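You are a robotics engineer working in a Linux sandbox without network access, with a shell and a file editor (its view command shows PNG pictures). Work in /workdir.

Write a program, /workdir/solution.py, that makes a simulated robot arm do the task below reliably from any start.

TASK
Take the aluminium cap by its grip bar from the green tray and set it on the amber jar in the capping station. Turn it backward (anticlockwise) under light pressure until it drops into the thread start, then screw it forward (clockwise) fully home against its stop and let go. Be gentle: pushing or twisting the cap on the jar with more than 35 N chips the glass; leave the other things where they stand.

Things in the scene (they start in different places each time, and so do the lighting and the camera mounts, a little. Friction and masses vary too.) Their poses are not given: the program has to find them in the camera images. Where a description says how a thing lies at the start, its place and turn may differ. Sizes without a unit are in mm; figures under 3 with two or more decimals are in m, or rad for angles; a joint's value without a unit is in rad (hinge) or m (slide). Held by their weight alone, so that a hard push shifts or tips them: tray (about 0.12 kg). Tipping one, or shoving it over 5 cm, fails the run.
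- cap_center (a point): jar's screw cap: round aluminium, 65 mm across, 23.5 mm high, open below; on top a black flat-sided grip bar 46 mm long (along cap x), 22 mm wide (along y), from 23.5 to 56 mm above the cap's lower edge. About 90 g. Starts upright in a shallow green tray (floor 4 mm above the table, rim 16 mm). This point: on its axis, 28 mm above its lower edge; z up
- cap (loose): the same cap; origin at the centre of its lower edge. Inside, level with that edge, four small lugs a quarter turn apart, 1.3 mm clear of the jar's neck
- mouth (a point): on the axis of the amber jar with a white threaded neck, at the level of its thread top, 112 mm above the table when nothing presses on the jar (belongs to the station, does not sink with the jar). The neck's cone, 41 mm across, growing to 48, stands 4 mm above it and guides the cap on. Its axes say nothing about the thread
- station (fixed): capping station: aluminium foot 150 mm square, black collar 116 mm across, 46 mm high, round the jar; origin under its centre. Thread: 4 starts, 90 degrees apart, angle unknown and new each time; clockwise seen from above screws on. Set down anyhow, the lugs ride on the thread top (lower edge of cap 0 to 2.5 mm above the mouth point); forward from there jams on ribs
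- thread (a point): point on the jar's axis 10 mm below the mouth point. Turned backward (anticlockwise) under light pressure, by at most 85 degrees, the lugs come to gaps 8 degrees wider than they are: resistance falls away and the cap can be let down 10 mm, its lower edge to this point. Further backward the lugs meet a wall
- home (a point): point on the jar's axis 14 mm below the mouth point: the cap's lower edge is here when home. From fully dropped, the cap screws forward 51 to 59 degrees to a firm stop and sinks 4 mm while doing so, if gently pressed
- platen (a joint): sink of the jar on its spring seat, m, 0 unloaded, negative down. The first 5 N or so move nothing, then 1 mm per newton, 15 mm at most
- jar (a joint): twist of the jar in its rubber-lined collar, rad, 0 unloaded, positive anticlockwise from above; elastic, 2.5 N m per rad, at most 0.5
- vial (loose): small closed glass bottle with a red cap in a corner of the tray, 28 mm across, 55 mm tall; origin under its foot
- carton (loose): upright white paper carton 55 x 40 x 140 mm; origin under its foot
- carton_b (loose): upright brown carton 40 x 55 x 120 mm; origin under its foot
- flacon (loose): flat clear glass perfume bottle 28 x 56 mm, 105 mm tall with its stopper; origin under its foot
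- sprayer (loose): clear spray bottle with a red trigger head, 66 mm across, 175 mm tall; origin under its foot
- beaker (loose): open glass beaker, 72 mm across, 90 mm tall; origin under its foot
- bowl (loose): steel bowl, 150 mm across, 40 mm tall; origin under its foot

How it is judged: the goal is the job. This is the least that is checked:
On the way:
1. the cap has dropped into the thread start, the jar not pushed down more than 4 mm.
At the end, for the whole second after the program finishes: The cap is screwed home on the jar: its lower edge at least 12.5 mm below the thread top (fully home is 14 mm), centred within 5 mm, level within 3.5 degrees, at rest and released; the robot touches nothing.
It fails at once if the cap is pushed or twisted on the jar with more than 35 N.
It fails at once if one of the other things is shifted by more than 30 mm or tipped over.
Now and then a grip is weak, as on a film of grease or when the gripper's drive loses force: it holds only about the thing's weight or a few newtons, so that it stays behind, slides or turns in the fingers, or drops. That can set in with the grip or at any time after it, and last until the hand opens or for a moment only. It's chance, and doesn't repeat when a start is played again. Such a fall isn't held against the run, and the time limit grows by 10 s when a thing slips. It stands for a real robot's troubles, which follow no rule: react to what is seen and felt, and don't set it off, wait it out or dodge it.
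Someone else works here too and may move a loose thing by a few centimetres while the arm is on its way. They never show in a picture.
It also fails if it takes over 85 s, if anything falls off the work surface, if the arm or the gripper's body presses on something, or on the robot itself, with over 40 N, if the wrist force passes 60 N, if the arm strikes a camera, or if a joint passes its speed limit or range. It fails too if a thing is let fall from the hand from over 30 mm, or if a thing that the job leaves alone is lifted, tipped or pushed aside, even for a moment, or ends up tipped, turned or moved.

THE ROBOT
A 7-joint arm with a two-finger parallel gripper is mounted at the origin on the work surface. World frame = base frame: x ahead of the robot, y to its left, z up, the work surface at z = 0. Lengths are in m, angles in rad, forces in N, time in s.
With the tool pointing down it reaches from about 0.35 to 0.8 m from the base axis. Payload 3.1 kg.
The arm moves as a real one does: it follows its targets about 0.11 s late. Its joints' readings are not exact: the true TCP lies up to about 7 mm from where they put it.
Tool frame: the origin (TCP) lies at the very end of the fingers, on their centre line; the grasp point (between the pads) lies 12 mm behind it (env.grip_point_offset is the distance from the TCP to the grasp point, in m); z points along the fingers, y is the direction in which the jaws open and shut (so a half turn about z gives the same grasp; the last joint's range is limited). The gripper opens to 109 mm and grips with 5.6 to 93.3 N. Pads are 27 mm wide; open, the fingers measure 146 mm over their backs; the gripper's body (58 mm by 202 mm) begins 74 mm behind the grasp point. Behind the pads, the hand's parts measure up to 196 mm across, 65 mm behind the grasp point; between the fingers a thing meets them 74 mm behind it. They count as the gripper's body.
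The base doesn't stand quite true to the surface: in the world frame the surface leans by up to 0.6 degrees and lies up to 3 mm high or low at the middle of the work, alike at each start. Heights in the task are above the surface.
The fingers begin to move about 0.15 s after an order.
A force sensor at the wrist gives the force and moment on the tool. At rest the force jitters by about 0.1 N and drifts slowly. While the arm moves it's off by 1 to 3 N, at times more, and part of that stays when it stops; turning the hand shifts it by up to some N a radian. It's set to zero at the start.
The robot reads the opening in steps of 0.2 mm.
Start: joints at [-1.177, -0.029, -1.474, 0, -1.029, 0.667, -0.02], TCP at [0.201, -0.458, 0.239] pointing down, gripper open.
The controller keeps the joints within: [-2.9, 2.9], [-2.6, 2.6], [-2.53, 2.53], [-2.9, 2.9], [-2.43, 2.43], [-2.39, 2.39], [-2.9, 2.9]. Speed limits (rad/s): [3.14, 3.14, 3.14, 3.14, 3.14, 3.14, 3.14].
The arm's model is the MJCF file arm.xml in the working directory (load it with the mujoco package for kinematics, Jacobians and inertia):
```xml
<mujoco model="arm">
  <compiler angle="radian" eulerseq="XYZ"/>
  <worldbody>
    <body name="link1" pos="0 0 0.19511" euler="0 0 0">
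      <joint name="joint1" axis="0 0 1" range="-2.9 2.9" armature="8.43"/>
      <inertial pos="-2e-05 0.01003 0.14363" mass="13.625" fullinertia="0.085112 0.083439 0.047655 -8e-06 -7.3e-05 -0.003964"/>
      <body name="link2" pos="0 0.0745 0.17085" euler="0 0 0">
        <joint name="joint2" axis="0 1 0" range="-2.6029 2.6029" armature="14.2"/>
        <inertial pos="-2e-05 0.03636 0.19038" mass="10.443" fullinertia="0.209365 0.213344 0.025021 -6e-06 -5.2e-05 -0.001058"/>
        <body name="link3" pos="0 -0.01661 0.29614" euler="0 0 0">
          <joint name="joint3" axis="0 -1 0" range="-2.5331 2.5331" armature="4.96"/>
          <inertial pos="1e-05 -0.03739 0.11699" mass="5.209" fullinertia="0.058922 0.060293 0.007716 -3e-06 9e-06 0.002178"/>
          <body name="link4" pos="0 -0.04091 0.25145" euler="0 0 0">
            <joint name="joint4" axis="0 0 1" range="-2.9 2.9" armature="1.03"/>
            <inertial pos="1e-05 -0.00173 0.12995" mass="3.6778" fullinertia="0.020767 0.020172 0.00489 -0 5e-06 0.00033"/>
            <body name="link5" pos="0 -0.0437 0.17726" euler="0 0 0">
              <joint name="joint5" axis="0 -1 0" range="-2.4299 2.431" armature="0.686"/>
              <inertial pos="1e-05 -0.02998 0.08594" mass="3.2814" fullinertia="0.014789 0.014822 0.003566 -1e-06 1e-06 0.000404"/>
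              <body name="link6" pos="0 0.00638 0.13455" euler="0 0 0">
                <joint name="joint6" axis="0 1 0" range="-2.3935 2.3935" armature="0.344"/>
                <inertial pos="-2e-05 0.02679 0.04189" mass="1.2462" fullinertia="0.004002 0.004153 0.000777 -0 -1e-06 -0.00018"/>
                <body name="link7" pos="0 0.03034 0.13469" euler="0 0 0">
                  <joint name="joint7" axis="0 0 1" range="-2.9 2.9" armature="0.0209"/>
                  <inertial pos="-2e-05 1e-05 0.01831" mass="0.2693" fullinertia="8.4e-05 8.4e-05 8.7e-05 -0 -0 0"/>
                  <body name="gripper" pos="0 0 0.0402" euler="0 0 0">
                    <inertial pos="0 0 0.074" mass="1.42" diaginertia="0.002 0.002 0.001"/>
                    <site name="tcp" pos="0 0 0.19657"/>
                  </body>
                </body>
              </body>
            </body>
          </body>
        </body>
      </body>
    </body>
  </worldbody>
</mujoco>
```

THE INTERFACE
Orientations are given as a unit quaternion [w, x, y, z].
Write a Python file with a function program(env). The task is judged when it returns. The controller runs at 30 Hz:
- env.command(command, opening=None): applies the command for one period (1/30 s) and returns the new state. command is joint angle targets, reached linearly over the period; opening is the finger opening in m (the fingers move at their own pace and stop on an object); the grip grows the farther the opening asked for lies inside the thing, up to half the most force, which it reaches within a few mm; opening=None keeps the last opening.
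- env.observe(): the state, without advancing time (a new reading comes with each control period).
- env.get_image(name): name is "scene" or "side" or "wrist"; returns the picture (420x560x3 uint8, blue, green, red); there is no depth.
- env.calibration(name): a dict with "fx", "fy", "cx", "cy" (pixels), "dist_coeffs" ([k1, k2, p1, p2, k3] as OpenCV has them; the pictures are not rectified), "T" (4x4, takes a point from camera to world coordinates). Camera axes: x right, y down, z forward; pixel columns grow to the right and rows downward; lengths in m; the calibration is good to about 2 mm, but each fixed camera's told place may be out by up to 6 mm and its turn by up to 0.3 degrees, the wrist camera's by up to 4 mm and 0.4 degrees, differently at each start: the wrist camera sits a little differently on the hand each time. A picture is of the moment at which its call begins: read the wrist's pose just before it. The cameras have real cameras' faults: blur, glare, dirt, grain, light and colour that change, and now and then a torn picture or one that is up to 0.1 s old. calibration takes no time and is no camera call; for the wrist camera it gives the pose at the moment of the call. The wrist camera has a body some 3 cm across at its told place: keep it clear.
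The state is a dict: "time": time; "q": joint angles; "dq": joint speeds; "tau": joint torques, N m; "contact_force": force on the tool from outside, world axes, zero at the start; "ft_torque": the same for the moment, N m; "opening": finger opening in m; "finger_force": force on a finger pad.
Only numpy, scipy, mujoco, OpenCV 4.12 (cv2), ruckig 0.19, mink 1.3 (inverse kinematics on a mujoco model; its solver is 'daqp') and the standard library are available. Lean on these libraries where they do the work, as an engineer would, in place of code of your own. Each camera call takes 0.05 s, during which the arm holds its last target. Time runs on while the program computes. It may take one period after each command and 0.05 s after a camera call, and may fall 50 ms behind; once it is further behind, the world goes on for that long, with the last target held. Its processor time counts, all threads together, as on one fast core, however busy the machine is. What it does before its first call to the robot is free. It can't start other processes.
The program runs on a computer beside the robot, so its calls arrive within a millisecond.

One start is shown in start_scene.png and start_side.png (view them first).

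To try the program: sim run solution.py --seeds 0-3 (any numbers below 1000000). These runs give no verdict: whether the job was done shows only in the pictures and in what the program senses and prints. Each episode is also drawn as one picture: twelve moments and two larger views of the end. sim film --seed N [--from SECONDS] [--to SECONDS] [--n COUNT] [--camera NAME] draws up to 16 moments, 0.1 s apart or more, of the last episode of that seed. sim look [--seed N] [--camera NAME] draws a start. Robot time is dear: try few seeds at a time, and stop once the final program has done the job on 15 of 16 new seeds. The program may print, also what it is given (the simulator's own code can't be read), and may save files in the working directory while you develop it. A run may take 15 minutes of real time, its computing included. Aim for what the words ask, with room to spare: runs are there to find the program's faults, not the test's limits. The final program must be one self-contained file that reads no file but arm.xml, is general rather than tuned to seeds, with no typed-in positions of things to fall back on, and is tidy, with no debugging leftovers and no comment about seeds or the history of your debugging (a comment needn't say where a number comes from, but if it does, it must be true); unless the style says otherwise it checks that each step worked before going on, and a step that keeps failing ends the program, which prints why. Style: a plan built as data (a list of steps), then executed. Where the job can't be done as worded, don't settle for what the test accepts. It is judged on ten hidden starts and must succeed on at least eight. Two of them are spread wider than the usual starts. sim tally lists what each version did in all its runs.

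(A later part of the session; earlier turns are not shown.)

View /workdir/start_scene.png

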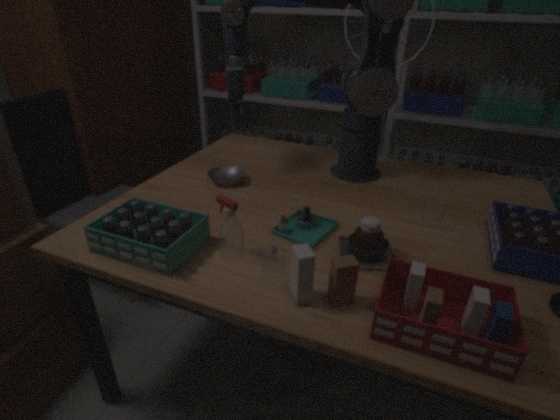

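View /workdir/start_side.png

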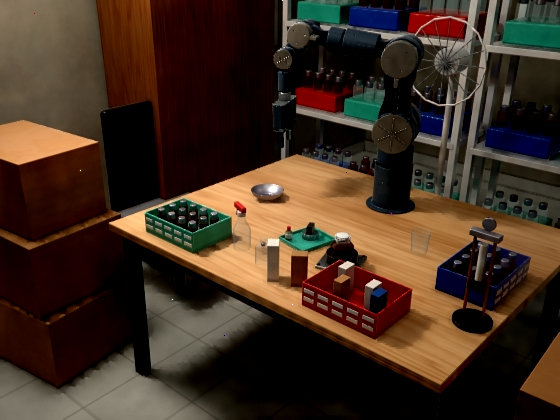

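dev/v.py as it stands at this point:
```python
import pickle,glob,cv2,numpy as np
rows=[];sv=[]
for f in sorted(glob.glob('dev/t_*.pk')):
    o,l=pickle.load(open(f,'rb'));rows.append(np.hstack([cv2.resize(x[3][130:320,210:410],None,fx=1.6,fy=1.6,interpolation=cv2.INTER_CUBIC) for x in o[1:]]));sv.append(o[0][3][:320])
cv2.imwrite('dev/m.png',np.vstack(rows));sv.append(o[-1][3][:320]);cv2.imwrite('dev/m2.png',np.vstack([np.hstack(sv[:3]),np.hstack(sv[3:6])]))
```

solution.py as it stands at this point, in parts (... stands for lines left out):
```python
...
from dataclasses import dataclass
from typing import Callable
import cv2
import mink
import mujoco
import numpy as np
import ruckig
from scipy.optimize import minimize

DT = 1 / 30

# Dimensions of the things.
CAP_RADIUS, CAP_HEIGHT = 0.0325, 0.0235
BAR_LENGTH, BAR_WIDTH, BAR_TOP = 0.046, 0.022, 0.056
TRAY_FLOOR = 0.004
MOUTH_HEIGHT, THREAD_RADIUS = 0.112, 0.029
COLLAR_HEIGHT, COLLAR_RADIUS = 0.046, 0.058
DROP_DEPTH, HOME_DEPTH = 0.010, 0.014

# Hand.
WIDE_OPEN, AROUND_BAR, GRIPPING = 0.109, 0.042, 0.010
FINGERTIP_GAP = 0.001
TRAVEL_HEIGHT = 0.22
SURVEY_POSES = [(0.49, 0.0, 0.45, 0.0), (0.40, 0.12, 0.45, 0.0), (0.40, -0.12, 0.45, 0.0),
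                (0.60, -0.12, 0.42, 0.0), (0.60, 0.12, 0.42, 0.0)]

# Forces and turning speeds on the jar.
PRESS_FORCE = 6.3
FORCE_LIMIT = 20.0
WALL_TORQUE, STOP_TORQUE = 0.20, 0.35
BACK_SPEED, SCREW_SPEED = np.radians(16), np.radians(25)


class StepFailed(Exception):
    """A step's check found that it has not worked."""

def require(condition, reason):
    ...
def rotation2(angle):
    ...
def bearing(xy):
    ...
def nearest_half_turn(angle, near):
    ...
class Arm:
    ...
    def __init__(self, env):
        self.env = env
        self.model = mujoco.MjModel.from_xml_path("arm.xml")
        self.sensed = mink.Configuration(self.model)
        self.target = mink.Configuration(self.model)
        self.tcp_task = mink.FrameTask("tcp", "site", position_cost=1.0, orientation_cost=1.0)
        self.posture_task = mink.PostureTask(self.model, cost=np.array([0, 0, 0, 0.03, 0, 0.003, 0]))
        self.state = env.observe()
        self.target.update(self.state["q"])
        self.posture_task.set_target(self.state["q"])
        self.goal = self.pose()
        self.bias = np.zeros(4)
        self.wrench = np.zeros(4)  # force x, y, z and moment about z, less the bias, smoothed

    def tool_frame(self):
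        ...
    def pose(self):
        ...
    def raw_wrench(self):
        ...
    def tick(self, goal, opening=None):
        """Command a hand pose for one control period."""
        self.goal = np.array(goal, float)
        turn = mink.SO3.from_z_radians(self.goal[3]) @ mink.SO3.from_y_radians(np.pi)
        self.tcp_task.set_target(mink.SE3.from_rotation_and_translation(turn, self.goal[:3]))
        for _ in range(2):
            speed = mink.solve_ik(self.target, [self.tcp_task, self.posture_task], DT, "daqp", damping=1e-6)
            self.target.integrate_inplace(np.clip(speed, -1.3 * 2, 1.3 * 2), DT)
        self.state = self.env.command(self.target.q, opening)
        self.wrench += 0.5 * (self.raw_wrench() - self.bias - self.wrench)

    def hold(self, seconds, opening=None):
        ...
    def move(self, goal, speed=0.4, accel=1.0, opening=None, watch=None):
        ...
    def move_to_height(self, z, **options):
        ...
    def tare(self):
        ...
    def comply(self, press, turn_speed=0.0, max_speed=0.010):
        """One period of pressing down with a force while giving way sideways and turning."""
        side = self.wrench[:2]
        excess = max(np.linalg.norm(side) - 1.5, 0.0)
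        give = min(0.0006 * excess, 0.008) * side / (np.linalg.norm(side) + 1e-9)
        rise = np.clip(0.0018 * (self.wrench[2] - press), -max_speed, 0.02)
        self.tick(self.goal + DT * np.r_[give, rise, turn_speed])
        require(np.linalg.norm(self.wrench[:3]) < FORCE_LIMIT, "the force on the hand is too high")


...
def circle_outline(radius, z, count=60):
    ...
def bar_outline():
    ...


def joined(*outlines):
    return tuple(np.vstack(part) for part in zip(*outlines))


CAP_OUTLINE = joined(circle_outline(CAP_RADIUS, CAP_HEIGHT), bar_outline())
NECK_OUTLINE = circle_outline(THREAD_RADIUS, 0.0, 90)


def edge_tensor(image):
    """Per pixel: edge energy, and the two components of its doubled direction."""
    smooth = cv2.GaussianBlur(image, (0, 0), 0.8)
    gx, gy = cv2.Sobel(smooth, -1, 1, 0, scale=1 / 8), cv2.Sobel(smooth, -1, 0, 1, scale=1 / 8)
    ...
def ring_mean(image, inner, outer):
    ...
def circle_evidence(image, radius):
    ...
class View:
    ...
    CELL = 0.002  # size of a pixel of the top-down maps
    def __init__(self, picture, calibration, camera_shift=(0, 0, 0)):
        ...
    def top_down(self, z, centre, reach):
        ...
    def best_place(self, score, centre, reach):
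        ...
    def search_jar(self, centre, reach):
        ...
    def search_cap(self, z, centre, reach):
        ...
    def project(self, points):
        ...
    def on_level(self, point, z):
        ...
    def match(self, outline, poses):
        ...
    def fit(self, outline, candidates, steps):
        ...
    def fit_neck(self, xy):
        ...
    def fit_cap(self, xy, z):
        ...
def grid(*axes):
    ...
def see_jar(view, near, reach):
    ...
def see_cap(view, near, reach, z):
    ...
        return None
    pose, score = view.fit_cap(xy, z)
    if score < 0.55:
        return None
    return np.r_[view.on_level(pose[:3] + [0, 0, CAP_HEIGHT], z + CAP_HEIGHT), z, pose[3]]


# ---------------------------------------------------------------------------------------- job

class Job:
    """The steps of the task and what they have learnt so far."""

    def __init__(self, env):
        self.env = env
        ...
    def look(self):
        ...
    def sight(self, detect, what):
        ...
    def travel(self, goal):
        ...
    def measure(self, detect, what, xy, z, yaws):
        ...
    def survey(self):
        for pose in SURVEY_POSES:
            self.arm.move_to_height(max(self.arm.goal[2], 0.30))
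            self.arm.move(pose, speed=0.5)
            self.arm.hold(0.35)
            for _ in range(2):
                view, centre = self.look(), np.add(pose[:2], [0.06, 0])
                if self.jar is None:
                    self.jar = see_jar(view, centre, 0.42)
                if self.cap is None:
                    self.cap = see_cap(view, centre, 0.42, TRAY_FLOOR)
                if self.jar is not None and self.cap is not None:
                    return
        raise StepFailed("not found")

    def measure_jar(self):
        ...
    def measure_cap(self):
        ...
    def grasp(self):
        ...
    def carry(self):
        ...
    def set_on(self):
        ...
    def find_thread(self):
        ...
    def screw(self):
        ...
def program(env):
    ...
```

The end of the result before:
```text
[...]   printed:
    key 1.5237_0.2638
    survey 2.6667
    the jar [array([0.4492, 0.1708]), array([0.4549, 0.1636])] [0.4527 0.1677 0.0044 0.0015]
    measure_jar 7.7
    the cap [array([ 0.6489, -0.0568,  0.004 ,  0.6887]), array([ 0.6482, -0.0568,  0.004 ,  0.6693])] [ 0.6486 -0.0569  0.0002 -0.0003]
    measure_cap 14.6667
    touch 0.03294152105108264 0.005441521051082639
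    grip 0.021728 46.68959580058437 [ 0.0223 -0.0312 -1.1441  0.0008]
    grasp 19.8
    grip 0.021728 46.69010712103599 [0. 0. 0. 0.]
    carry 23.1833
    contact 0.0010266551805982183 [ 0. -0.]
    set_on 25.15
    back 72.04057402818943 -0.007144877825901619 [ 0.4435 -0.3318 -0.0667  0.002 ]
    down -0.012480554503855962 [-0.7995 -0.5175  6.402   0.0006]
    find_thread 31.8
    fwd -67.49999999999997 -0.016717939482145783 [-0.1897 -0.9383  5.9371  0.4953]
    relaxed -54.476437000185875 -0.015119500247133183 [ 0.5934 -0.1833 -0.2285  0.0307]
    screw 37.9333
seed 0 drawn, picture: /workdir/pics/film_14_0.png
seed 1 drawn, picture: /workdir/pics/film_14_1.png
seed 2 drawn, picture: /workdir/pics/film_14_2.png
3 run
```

```bash
cd /workdir; python -c "import matplotlib" ; cat > dev/plot.py <<'E'
import pickle,sys,cv2,numpy as np
def plot(k,t0=0,t1=999):
    L,im=pickle.load(open('dev/r_%s.pk'%k,'rb'));L=L[(L[:,0]>t0)&(L[:,0]<t1)];t=L[:,0];W=900;H=170;rows=[]
    for name,ys in (('z mm',[L[:,3]*1e3,L[:,7]*1e3]),('yaw',[np.degrees(L[:,4]),np.degrees(L[:,8])]),('xy',[(L[:,1]-np.median(L[:,1])).clip(-.005,.005)*1e3,(L[:,2]-np.median(L[:,2])).clip(-.005,.005)*1e3]),('F',[L[:,9],L[:,10],L[:,11]]),('Mz',[L[:,12]]),('open/ff',[L[:,13]*1e3,L[:,14]])):
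        if name=='z mm': ys=[np.minimum(y,np.median(y)+20) for y in ys]
        I=np.full((H,W,3),255,np.uint8);lo=min(y.min() for y in ys);hi=max(y.max() for y in ys)+1e-9
        for s in range(int(t[0])+1,int(t[-1])+1):
            x=int((s-t[0])/(t[-1]-t[0])*W);cv2.line(I,(x,0),(x,H),(225,)*3);cv2.putText(I,str(s),(x,H-2),0,.35,(0,0,0))
        for y,c in zip(ys,[(0,0,255),(0,150,0),(255,0,0)]): cv2.polylines(I,[np.c_[(t-t[0])/(t[-1]-t[0])*W,H-10-(y-lo)/(hi-lo)*(H-20)].astype(np.int32)],False,c)
        cv2.putText(I,'%s %.3f..%.3f'%(name,lo,hi),(5,14),0,.5,(0,0,0));rows.append(I)
    return np.vstack(rows)
if __name__=='__main__':
    a=sys.argv[1:];cv2.imwrite('dev/m.png',np.hstack([plot(a[i],float(a[i+1]),float(a[i+2])) for i in range(0,len(a),3)]))
E
python dev/plot.py 1.5069_0.2362 22.5 36 1.5237_0.2638 23 37
python - <<'E'
import pickle,glob,cv2,numpy as np
cv2.imwrite('dev/m2.png',np.vstack([np.hstack([i[2][110:330,170:450] for i in pickle.load(open(f,'rb'))[1][-7:]]) for f in sorted(glob.glob('dev/r_*.pk'))]))
E
```

View /workdir/dev/m.png

View /workdir/dev/m2.png

View /workdir/pics/film_14_2.png

```text
Traceback (most recent call last):
  File "<string>", line 1, in <module>
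    import matplotlib
ModuleNotFoundError: No module named 'matplotlib'
```

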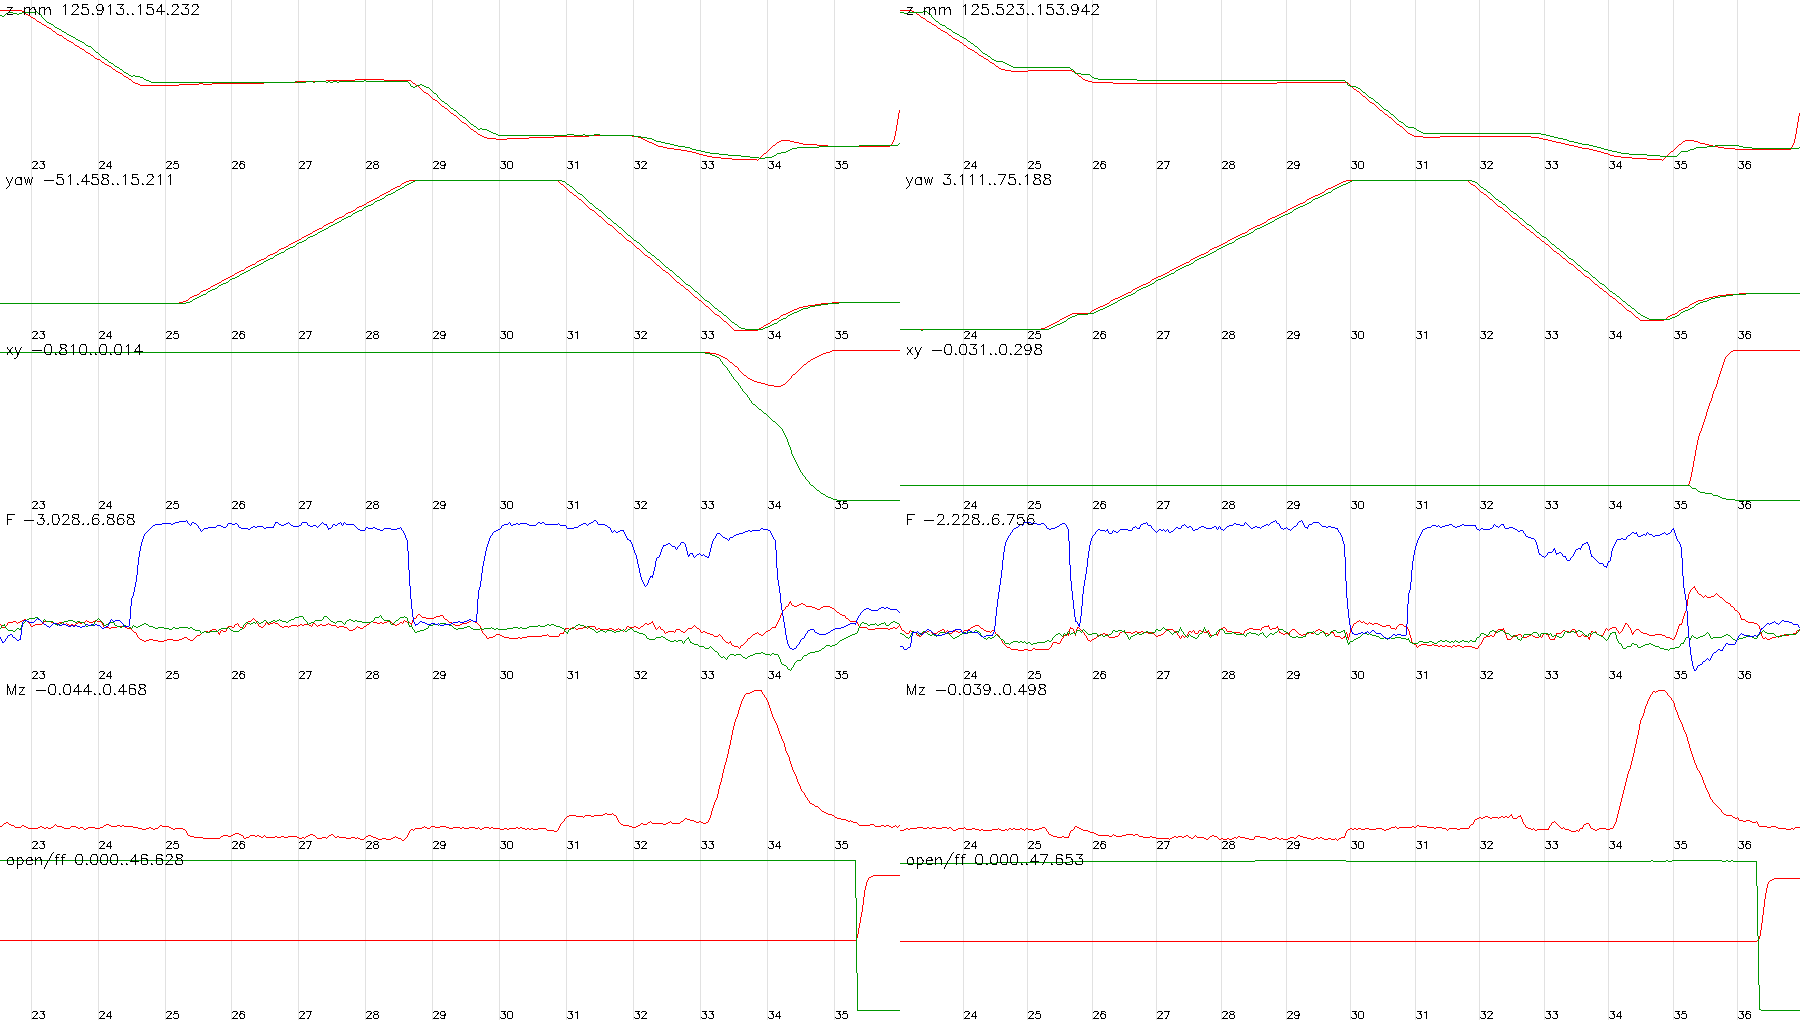

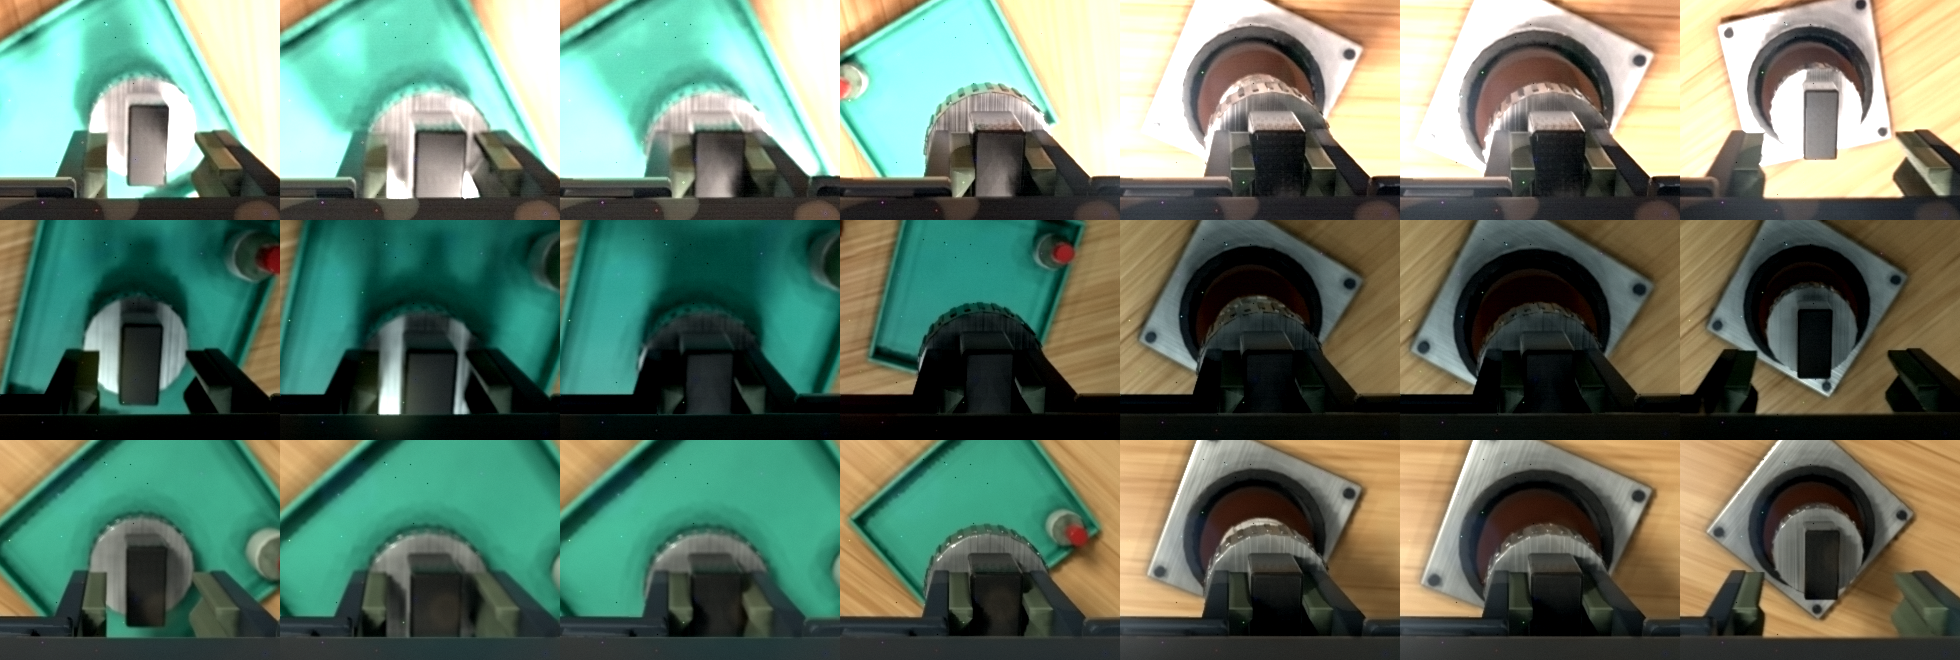

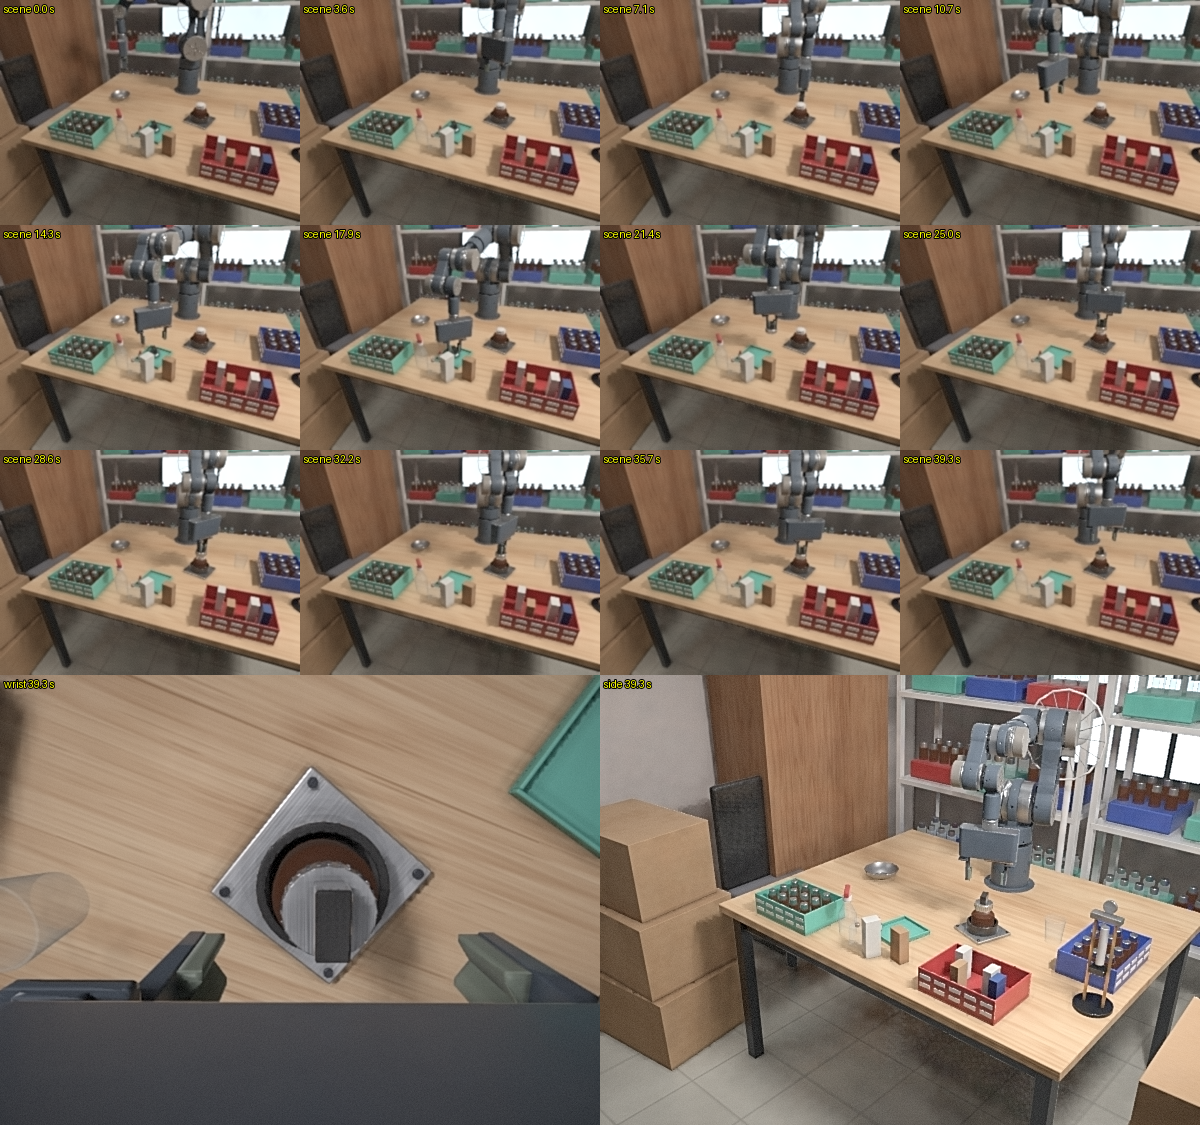

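```bash
cd /workdir; python - <<'E'
s=open('solution.py').read()
s=s[:s.index("# ---------------------------------------------------------------------------------------- job")]
s=s.replace("PRESS_FORCE = 6.3","TOUCH_FORCE, PRESS_FORCE = 3.0, 6.0").replace("WALL_TORQUE, STOP_TORQUE = 0.20, 0.35","WALL_TORQUE, STOP_TORQUE = 0.16, 0.27")
s=s.replace("DROP_DEPTH, HOME_DEPTH = 0.010, 0.014","DROP_DEPTH = 0.010\nJAR_STIFFNESS = 2.5  # N m per rad of twist")
s=s.replace("np.clip(speed, -1.3 * 2, 1.3 * 2)","speed")
s=s.replace("""        for _ in range(2):
            speed = mink.solve_ik(self.target, [self.tcp_task, self.posture_task], DT, "daqp", damping=1e-6)
            self.target.integrate_inplace(speed, DT)
""","""        speed = mink.solve_ik(self.target, [self.tcp_task, self.posture_task], DT, "daqp",
                              damping=1e-6, limits=self.limits)
        self.target.integrate_inplace(speed, DT)
""")
s=s.replace("""        self.state = env.observe()
""","""        joints = [self.model.joint(i).name for i in range(self.model.njnt)]
        self.limits = [mink.ConfigurationLimit(self.model, min_distance_from_limits=0.04),
                       mink.VelocityLimit(self.model, dict.fromkeys(joints, JOINT_SPEED))]
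        self.state = env.observe()
""")
s=s.replace("DT = 1 / 30\n","DT = 1 / 30\nJOINT_SPEED = 2.5\n")
s=s.replace("""NECK_OUTLINE =""","""CAP_FRONT_OUTLINE = tuple(part[CAP_OUTLINE[0][:, 0] > 0.005] for part in CAP_OUTLINE)  # not hidden by the hand
NECK_OUTLINE =""")
s+='''def see_cap_between_fingers(view, cap):
    """How far the cap lies from the given pose, along the bar."""
    shifts = np.arange(-0.025, 0.0251, 0.0005)
    along = np.r_[np.cos(cap[3]), np.sin(cap[3]), 0, 0]
    return shifts[np.argmax(view.match(CAP_FRONT_OUTLINE, cap + shifts[:, None] * along))]


# ---------------------------------------------------------------------------------------- job

class Job:
    """The steps of the task, and what they have learnt so far."""

    def __init__(self, env):
        self.env = env
        self.arm = Arm(env)
        self.camera_offset = np.zeros(2)  # correction of the camera's place, in the hand's axes
        self.height_error = None          # height as the arm reads it, less height above the table
        self.jar = None                   # xy of the jar's axis
        self.cap = None                   # pose of the cap's lower edge where it was last seen
        self.cap_on_jar = False
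        self.holding = False

    # Looking.

    def look(self):
        shift = np.r_[rotation2(self.arm.goal[3]) @ self.camera_offset, 0.0]
        calibration = self.env.calibration("wrist")
        return View(self.env.get_image("wrist"), calibration, shift)

    def sight(self, detect, what):
        """Come to rest and detect something in picture after picture, until two of them agree."""
        self.arm.hold(0.35)
        found = []
        for _ in range(6):
            now = detect(self.look())
            self.arm.hold(DT)
            if now is None:
                continue
            for before in found:
                if np.linalg.norm(now[:2] - before[:2]) < 0.0015:
                    return np.r_[(now[:2] + before[:2]) / 2, now[2:]]
            found.append(now)
        raise StepFailed(f"{what} is not seen clearly")

    def search(self, detect, what, poses):
        for pose in poses:
            self.travel(np.array(pose))
            try:
                return self.sight(detect, what)
            except StepFailed:
                continue
        raise StepFailed(f"{what} is nowhere to be seen")

    def measure(self, detect, what, place, yaws):
        """Sight a thing from one place at two turns of the hand.

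        An error in the camera's mounting turns with the hand while the thing stays put, so the
        two sightings give both: (what detect returns, corrected; the camera's remaining offset).
        """
        seen = []
        for yaw in yaws:
            self.travel(np.r_[place, yaw])
            seen.append(self.sight(detect, what))
        system = np.vstack([np.hstack([np.eye(2), -rotation2(yaw)]) for yaw in yaws])
        xy, offset = np.split(np.linalg.solve(system, np.concatenate([s[:2] for s in seen])), 2)
        return np.r_[xy, seen[-1][2:]], offset

    # Moving and feeling.

    def travel(self, goal):
        """Take the empty hand to a pose, over the top of everything if it is far."""
        arm = self.arm
        if np.linalg.norm(arm.goal[:2] - goal[:2]) > 0.04:
            if arm.goal[2] < TRAVEL_HEIGHT:
                arm.move_to_height(TRAVEL_HEIGHT)
            arm.move([*goal[:2], max(goal[2], TRAVEL_HEIGHT), goal[3]], speed=0.5, opening=WIDE_OPEN)
        arm.move(goal, opening=WIDE_OPEN)

    def hand_height(self, above_mouth):
        """Height of the TCP at which the held cap's lower edge is so far above the jar's mouth."""
        return MOUTH_HEIGHT + above_mouth + CAP_HEIGHT + FINGERTIP_GAP + self.height_error

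    def cap_level(self):
        """Height of the held cap's lower edge above the jar's mouth."""
        return self.arm.pose()[2] - self.hand_height(0.0)

    def thread_angle(self):
        """The held cap's turn on the jar, allowing for the jar's own twist in its collar."""
        return self.arm.pose()[3] + self.arm.wrench[3] / JAR_STIFFNESS

    def check_held(self):
        require(self.arm.state["opening"] > BAR_WIDTH - 0.004, "the cap has slipped out of the fingers")

    def check_firm(self):
        self.check_held()
        require(self.arm.state["opening"] < BAR_WIDTH + 0.0015, "the bar is askew in the fingers")
        require(self.arm.state["finger_force"] > 15.0, "the grip is weak")

    def press(self, turn_speed=0.0):
        """One period of light pressure on the jar."""
        self.arm.comply(PRESS_FORCE, turn_speed)
        self.check_held()
        require(self.cap_level() > -0.026, "the cap has gone down without meeting the jar")
        if turn_speed:
            self.check_firm()
            require(abs(self.arm.state["q"][6]) < 2.8, "the wrist cannot turn further")

    def press_until_seated(self):
        steady = 0
        for _ in range(round(8.0 / DT)):
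            self.press()
            steady = steady + 1 if self.arm.wrench[2] > PRESS_FORCE - 1.5 else 0
            if steady * DT > 0.35:
                return
        raise StepFailed("the cap does not come to rest on the jar")

    # Steps.

    def find_jar(self):
        self.jar = self.search(lambda view: see_jar(view, view.origin[:2], 0.42), "the jar", SURVEY_POSES)

    def find_cap(self):
        def anywhere(view):
            on_jar = see_cap(view, self.jar, 0.04, MOUTH_HEIGHT - DROP_DEPTH / 2)
            return on_jar if on_jar is not None else see_cap(view, view.origin[:2], 0.42, TRAY_FLOOR)

        here = self.arm.goal
        self.cap = self.search(anywhere, "an upright cap",
                               [(*here[:2], max(here[2], TRAVEL_HEIGHT), here[3])] + SURVEY_POSES)
        self.cap_on_jar = self.cap[2] > COLLAR_HEIGHT

    def measure_jar(self):
        near = self.jar
        self.jar, offset = self.measure(lambda view: see_jar(view, near, 0.08), "the jar",
                                        [*near, MOUTH_HEIGHT + 0.055], bearing(near) + np.array([-1.4, 1.4]))
        require(np.linalg.norm(offset) < 0.014, "the two sightings of the jar disagree")
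        self.camera_offset += offset
        return f"jar at {self.jar.round(4)}, camera off by {offset.round(4)}"

    def measure_cap(self):
        near, z = self.cap[:2], self.cap[2]
        middle = bearing(near)
        yaw = nearest_half_turn(self.cap[3], middle - 0.3 * self.cap_on_jar)
        self.cap, offset = self.measure(lambda view: see_cap(view, near, 0.10, z), "the cap",
                                        [*near, z + 0.11], [yaw - np.copysign(2.3, yaw - middle), yaw])
        require(np.linalg.norm(offset) < 0.004, "the cap moved between the two sightings")
        self.cap[3] = nearest_half_turn(self.cap[3], yaw)
        return f"cap at {self.cap.round(4)} {offset}"

    def reach_cap(self):
        """Straddle the bar and go down until the fingertips touch the cap's top."""
        arm = self.arm
        x, y, z, yaw = self.cap
        top = z + CAP_HEIGHT
        arm.move([x, y, z + BAR_TOP + 0.02, yaw], opening=AROUND_BAR)
        now = self.sight(lambda view: see_cap(view, self.cap[:2], 0.06, z), "the cap")
        require(np.linalg.norm(now[:2] - self.cap[:2]) < 0.005
                and abs(nearest_half_turn(now[3], yaw) - yaw) < 0.12, "the cap has been moved")
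        arm.tare()
        while arm.wrench[2] < TOUCH_FORCE:
            height = arm.goal[2] - top
            require(height > -0.02, "the fingers do not meet the cap")
            arm.tick(arm.goal - [0, 0, DT * (0.025 if height > 0.016 else 0.008), 0])
        touch = arm.pose()[2]
        require(touch - top < 0.02, "the fingers have met something above the cap's top")
        arm.move_to_height(touch + FINGERTIP_GAP)
        arm.hold(0.15)
        shifts = [see_cap_between_fingers(self.look(), np.r_[x, y, z, yaw]) for _ in range(3)]
        print(now - self.cap, shifts)
        if self.height_error is None:
            self.height_error = touch - top
        return f"touched {1000 * (touch - top):.1f} mm above the nominal height"

    def grip(self):
        self.arm.hold(0.8, GRIPPING)
        self.holding = True
        self.check_firm()

    def carry(self):
        if self.cap_on_jar:
            return "the cap is on the jar already"
        arm, z = self.arm, self.hand_height(0.034)
        arm.move_to_height(z, watch=self.check_held)
        self.look()
        arm.move([*self.jar, z, bearing(self.jar) - 0.3], watch=self.check_held)
        arm.tare()
        self.look()

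    def set_on_jar(self):
        self.press_until_seated()
        level = self.cap_level()
        require(level < 0.006, f"the cap rests {1000 * level:.0f} mm too high: slid in the fingers or off centre")
        return f"rests at {1000 * level:.1f} mm"

    def find_thread(self):
        """Turn backward while the lugs bear on something, until the cap drops or meets the wall."""
        arm = self.arm
        start, level = arm.goal[3], self.cap_level()
        for _ in range(round(14.0 / DT)):
            if self.cap_level() < level - 0.006 or arm.wrench[3] < -WALL_TORQUE:
                break
            require(arm.goal[3] - start < np.radians(105), "no thread start within a quarter turn")
            self.press(BACK_SPEED * np.clip((arm.wrench[2] - 2.5) / 2, 0, 1))
        self.press_until_seated()
        require(self.cap_level() < -0.006, "the cap has not dropped")
        return f"dropped {1000 * (level - self.cap_level()):.1f} mm after {np.degrees(arm.goal[3] - start):.0f} deg"

    def screw_home(self):
        arm = self.arm
        start, level = self.thread_angle(), self.cap_level()
        while arm.wrench[3] < STOP_TORQUE:
            require(start - arm.goal[3] < np.radians(85), "the cap turns on without a stop")
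            self.press(-SCREW_SPEED * np.clip(1.3 - arm.wrench[3] / STOP_TORQUE, 0.3, 1))
        self.press_until_seated()
        turned, sunk = np.degrees(start - self.thread_angle()), 1000 * (level - self.cap_level())
        report = f"stop after {turned:.0f} deg, {sunk:.1f} mm down"
        require(turned > 46 and sunk > 2.5, report + ": not home")
        return report + f" {arm.wrench}"

    def let_go(self):
        """Let the jar untwist and rise, open the fingers and back away upward."""
        arm = self.arm
        if self.holding and arm.wrench[2] > 2.0:
            for _ in range(round(1.0 / DT)):
                arm.comply(1.5, np.clip(1.2 * arm.wrench[3], -0.3, 0.3))
        self.holding = False
        arm.hold(0.5, max(AROUND_BAR, arm.state["opening"]))
        if arm.goal[2] < TRAVEL_HEIGHT:
            arm.move_to_height(arm.goal[2] + 0.04, speed=0.1)
            arm.move_to_height(max(arm.goal[2], TRAVEL_HEIGHT), opening=WIDE_OPEN)

    def inspect(self):
        home = MOUTH_HEIGHT - HOME_DEPTH
        cap = self.sight(lambda view: see_cap(view, self.jar, 0.04, home), "the cap on the jar")
        off_centre = np.linalg.norm(cap[:2] - self.jar)
        require(off_centre < 0.005, "the cap is not centred on the jar")
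        return f"cap seen {1000 * off_centre:.1f} mm from the jar's axis"


# --------------------------------------------------------------------------------------- plan

@dataclass(frozen=True)
class Step:
    name: str
    run: Callable[[Job], str | None]  # raises StepFailed if it has not worked; may return a report
    resume_at: str                    # the step to go on from after a failure, once the hand has let go


PLAN = [
    Step("find the jar", Job.find_jar, resume_at="find the jar"),
    Step("find the cap", Job.find_cap, resume_at="find the cap"),
    Step("measure the jar", Job.measure_jar, resume_at="find the jar"),
    Step("measure the cap", Job.measure_cap, resume_at="find the cap"),
    Step("reach the cap", Job.reach_cap, resume_at="find the cap"),
    Step("grip the bar", Job.grip, resume_at="find the cap"),
    Step("carry to the jar", Job.carry, resume_at="find the cap"),
    Step("set the cap on", Job.set_on_jar, resume_at="find the cap"),
    Step("find the thread", Job.find_thread, resume_at="find the cap"),
    Step("screw home", Job.screw_home, resume_at="find the cap"),
    Step("let go", Job.let_go, resume_at="let go"),
    Step("inspect", Job.inspect, resume_at="inspect"),
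]
MAX_FAILURES = 3  # of any one step


def program(env):
    job = Job(env)
    names = [step.name for step in PLAN]
    failures = dict.fromkeys(names, 0)
    index = 0
    while index < len(PLAN):
        step = PLAN[index]
        try:
            report = step.run(job)
            print(f"{job.arm.state['time']:5.1f} s  {step.name}: {report or 'done'}")
            index += 1
        except StepFailed as reason:
            print(f"{job.arm.state['time']:5.1f} s  {step.name} FAILED: {reason}")
            failures[step.name] += 1
            job.let_go()
            if failures[step.name] == MAX_FAILURES:
                print(f"Giving up: '{step.name}' failed {MAX_FAILURES} times; the last time, {reason}.")
                return
            index = names.index(step.resume_at)
    print("The cap is screwed home.")
'''
s=s.replace("DROP_DEPTH = 0.010","DROP_DEPTH, HOME_DEPTH = 0.010, 0.014")
s=s.replace("""        near = self.jar
        self.jar, offset""","""        if self.jar_measured:
            return "known already"
        near = self.jar
        self.jar, offset""").replace("        self.camera_offset += offset\n","        self.camera_offset += offset\n        self.jar_measured = True\n").replace("        self.cap_on_jar = False\n","        self.jar_measured = False\n        self.cap_on_jar = False\n")
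s=s.replace("""        require(np.linalg.norm(self.wrench[:3]) < FORCE_LIMIT, "the force on the hand is too high")
""","").replace("""        self.check_held()
        require(self.cap_level() > -0.026""","""        self.check_held()
        require(np.linalg.norm(self.arm.wrench[:3]) < FORCE_LIMIT, "the force on the cap is too high")
        require(self.cap_level() > -0.026""")
open('solution.py','w').write(s)
E
dev/go 3-10 | grep -v -e ': done' -e drawn -e printed
```

```text
seed 3: ran (38.27 s, 0.05 s of it while the program computed)
  peaks (forces smoothed over 0.04 s; joint_speed as a share of its limit): {'wrist_N': 8.28, 'joint_speed': 0.8}
    key 1.5229_0.2484
      7.8 s  measure the jar: jar at [ 0.4902 -0.1387], camera off by [0.0022 0.0003]
     13.6 s  measure the cap: cap at [0.405 0.18  0.004 1.671] [0.0001 0.0001]
    [ 0.0002 -0.0003  0.     -0.0019] [np.float64(2.0816681711721685e-17), np.float64(2.0816681711721685e-17), np.float64(-0.0004999999999999796)]
     18.4 s  reach the cap: touched 6.3 mm above the nominal height
     26.6 s  set the cap on: rests at -1.9 mm
     30.6 s  find the thread: dropped 10.0 mm after 41 deg
     33.6 s  screw home: stop after 56 deg, 4.2 mm down [-0.2665 -0.1751  5.9505  0.3461]
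     37.0 s  inspect: cap seen 0.1 mm from the jar's axis
    The cap is screwed home.
seed 4: ran (40.85 s, 0.07 s of it while the program computed)
  peaks (forces smoothed over 0.04 s; joint_speed as a share of its limit): {'wrist_N': 8.06, 'joint_speed': 0.71}
    key 1.5205_0.2735
      7.6 s  measure the jar: jar at [0.5684 0.1276], camera off by [-0.0006 -0.0002]
     14.2 s  measure the cap: cap at [ 0.5406 -0.0881  0.004   0.5375] [0.0009 0.0002]
    [-0.0014 -0.0009  0.     -0.009 ] [np.float64(-0.0004999999999999796), np.float64(-0.0004999999999999796), np.float64(-0.0004999999999999796)]
     19.1 s  reach the cap: touched 5.7 mm above the nominal height
     26.5 s  set the cap on: rests at 0.8 mm
     33.2 s  find the thread: dropped 12.4 mm after 78 deg
     36.2 s  screw home: stop after 55 deg, 4.3 mm down [-0.2105 -0.8679  6.0947  0.3423]
     39.5 s  inspect: cap seen 0.9 mm from the jar's axis
    The cap is screwed home.
seed 5: ran (38.75 s, 0.07 s of it while the program computed)
  peaks (forces smoothed over 0.04 s; joint_speed as a share of its limit): {'wrist_N': 7.64, 'joint_speed': 0.79}
    key 1.5107_0.2454
      7.8 s  measure the jar: jar at [ 0.4479 -0.1122], camera off by [-0.0015  0.0011]
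     14.2 s  measure the cap: cap at [0.5747 0.3152 0.004  0.6569] [0.     0.0002]
    [ 0.0001 -0.0006  0.     -0.016 ] [np.float64(2.0816681711721685e-17), np.float64(2.0816681711721685e-17), np.float64(2.0816681711721685e-17)]
     19.0 s  reach the cap: touched 6.4 mm above the nominal height
     27.3 s  set the cap on: rests at -2.0 mm
     30.9 s  find the thread: dropped 9.8 mm after 32 deg
     34.1 s  screw home: stop after 60 deg, 4.2 mm down [-0.7033 -0.53    6.5667  0.3508]
     37.5 s  inspect: cap seen 0.6 mm from the jar's axis
    The cap is screwed home.
seed 6: ran (39.55 s, 0.07 s of it while the program computed)
  peaks (forces smoothed over 0.04 s; joint_speed as a share of its limit): {'wrist_N': 6.89, 'joint_speed': 0.69}
    key 1.5061_0.2519
      7.6 s  measure the jar: jar at [0.4737 0.0875], camera off by [0.0038 0.0021]
     14.4 s  measure the cap: cap at [ 0.6406 -0.072   0.004   0.0249] [-0.0008 -0.0006]
    [0.0005 0.0003 0.     0.0279] [np.float64(0.0010000000000000217), np.float64(0.0005000000000000213), np.float64(0.0005000000000000213)]
     19.4 s  reach the cap: touched 5.5 mm above the nominal height
     26.9 s  set the cap on: rests at -1.5 mm
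     31.9 s  find the thread: dropped 10.0 mm after 56 deg
     34.9 s  screw home: stop after 56 deg, 4.1 mm down [-0.283  -1.143   6.0498  0.3483]
     38.2 s  inspect: cap seen 0.9 mm from the jar's axis
    The cap is screwed home.
seed 7: ran (36.83 s, 0.05 s of it while the program computed)
  peaks (forces smoothed over 0.04 s; joint_speed as a share of its limit): {'wrist_N': 7.53, 'joint_speed': 0.6}
    key 1.4984_0.2405
      7.8 s  measure the jar: jar at [ 0.4926 -0.2061], camera off by [ 0.0025 -0.0004]
     13.4 s  measure the cap: cap at [ 0.5596  0.1064  0.004  -0.612 ] [0.0004 0.0001]
    [ 0.     -0.0002  0.      3.12  ] [np.float64(0.0005000000000000213), np.float64(0.0005000000000000213), np.float64(0.0005000000000000213)]
     18.4 s  reach the cap: touched 5.8 mm above the nominal height
     26.3 s  set the cap on: rests at -1.6 mm
     29.0 s  find the thread: dropped 10.0 mm after 20 deg
     32.2 s  screw home: stop after 59 deg, 4.1 mm down [-1.3302  0.5993  6.5514  0.3418]
     35.5 s  inspect: cap seen 0.3 mm from the jar's axis
    The cap is screwed home.
seed 8: ran (37.18 s, 0.07 s of it while the program computed)
  peaks (forces smoothed over 0.04 s; joint_speed as a share of its limit): {'wrist_N': 8.89, 'joint_speed': 0.72}
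    key 1.5374_0.2569
      7.5 s  measure the jar: jar at [0.5852 0.1492], camera off by [ 0.0027 -0.0011]
     14.4 s  measure the cap: cap at [ 0.591  -0.1544  0.004   0.1991] [0.0005 0.0005]
    [-0.0009 -0.0006  0.      0.0011] [np.float64(2.0816681711721685e-17), np.float64(-0.0004999999999999796), np.float64(2.0816681711721685e-17)]
     19.3 s  reach the cap: touched 5.6 mm above the nominal height
     28.2 s  set the cap on: rests at -11.8 mm
     29.1 s  find the thread: dropped -0.1 mm after 9 deg
     32.5 s  screw home: stop after 61 deg, 4.4 mm down [-0.5454 -0.4932  6.0713  0.3459]
     35.9 s  inspect: cap seen 0.5 mm from the jar's axis
    The cap is screwed home.
seed 9: ran (37.63 s, 0.12 s of it while the program computed)
  peaks (forces smoothed over 0.04 s; joint_speed as a share of its limit): {'wrist_N': 7.39, 'joint_speed': 0.6}
    key 1.5118_0.2647
      7.8 s  measure the jar: jar at [ 0.6486 -0.1847], camera off by [0.0021 0.0021]
     13.7 s  measure the cap: cap at [0.525  0.2515 0.004  0.0945] [-0.0004  0.0002]
    [-0.0001 -0.0002  0.      0.0043] [np.float64(-0.0004999999999999796), np.float64(-0.0004999999999999796), np.float64(-0.00099999999999998)]
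     18.7 s  reach the cap: touched 6.3 mm above the nominal height
     27.0 s  set the cap on: rests at -2.4 mm
     29.7 s  find the thread: dropped 10.3 mm after 19 deg
     33.0 s  screw home: stop after 60 deg, 3.3 mm down [-0.8413  0.3298  5.4876  0.3516]
     36.3 s  inspect: cap seen 0.7 mm from the jar's axis
    The cap is screwed home.
seed 10: ran (36.0 s, 0.05 s of it while the program computed)
  peaks (forces smoothed over 0.04 s; joint_speed as a share of its limit): {'wrist_N': 10.24, 'joint_speed': 0.67}
    key 1.5075_0.2626
      7.6 s  measure the jar: jar at [0.5879 0.0783], camera off by [ 0.0028 -0.003 ]
     13.0 s  measure the cap: cap at [ 0.4827 -0.1234  0.004  -0.9865] [0.0009 0.0005]
    [-0.0021  0.0018  0.      3.1153] [np.float64(-0.00099999999999998), np.float64(-0.00099999999999998), np.float64(-0.00099999999999998)]
     17.9 s  reach the cap: touched 5.8 mm above the nominal height
     25.6 s  set the cap on: rests at -1.9 mm
     28.1 s  find the thread: dropped 9.8 mm after 16 deg
     31.4 s  screw home: stop after 60 deg, 4.2 mm down [-1.1288  0.0741  6.018   0.3497]
     34.7 s  inspect: cap seen 0.3 mm from the jar's axis
    The cap is screwed home.
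8 run
```

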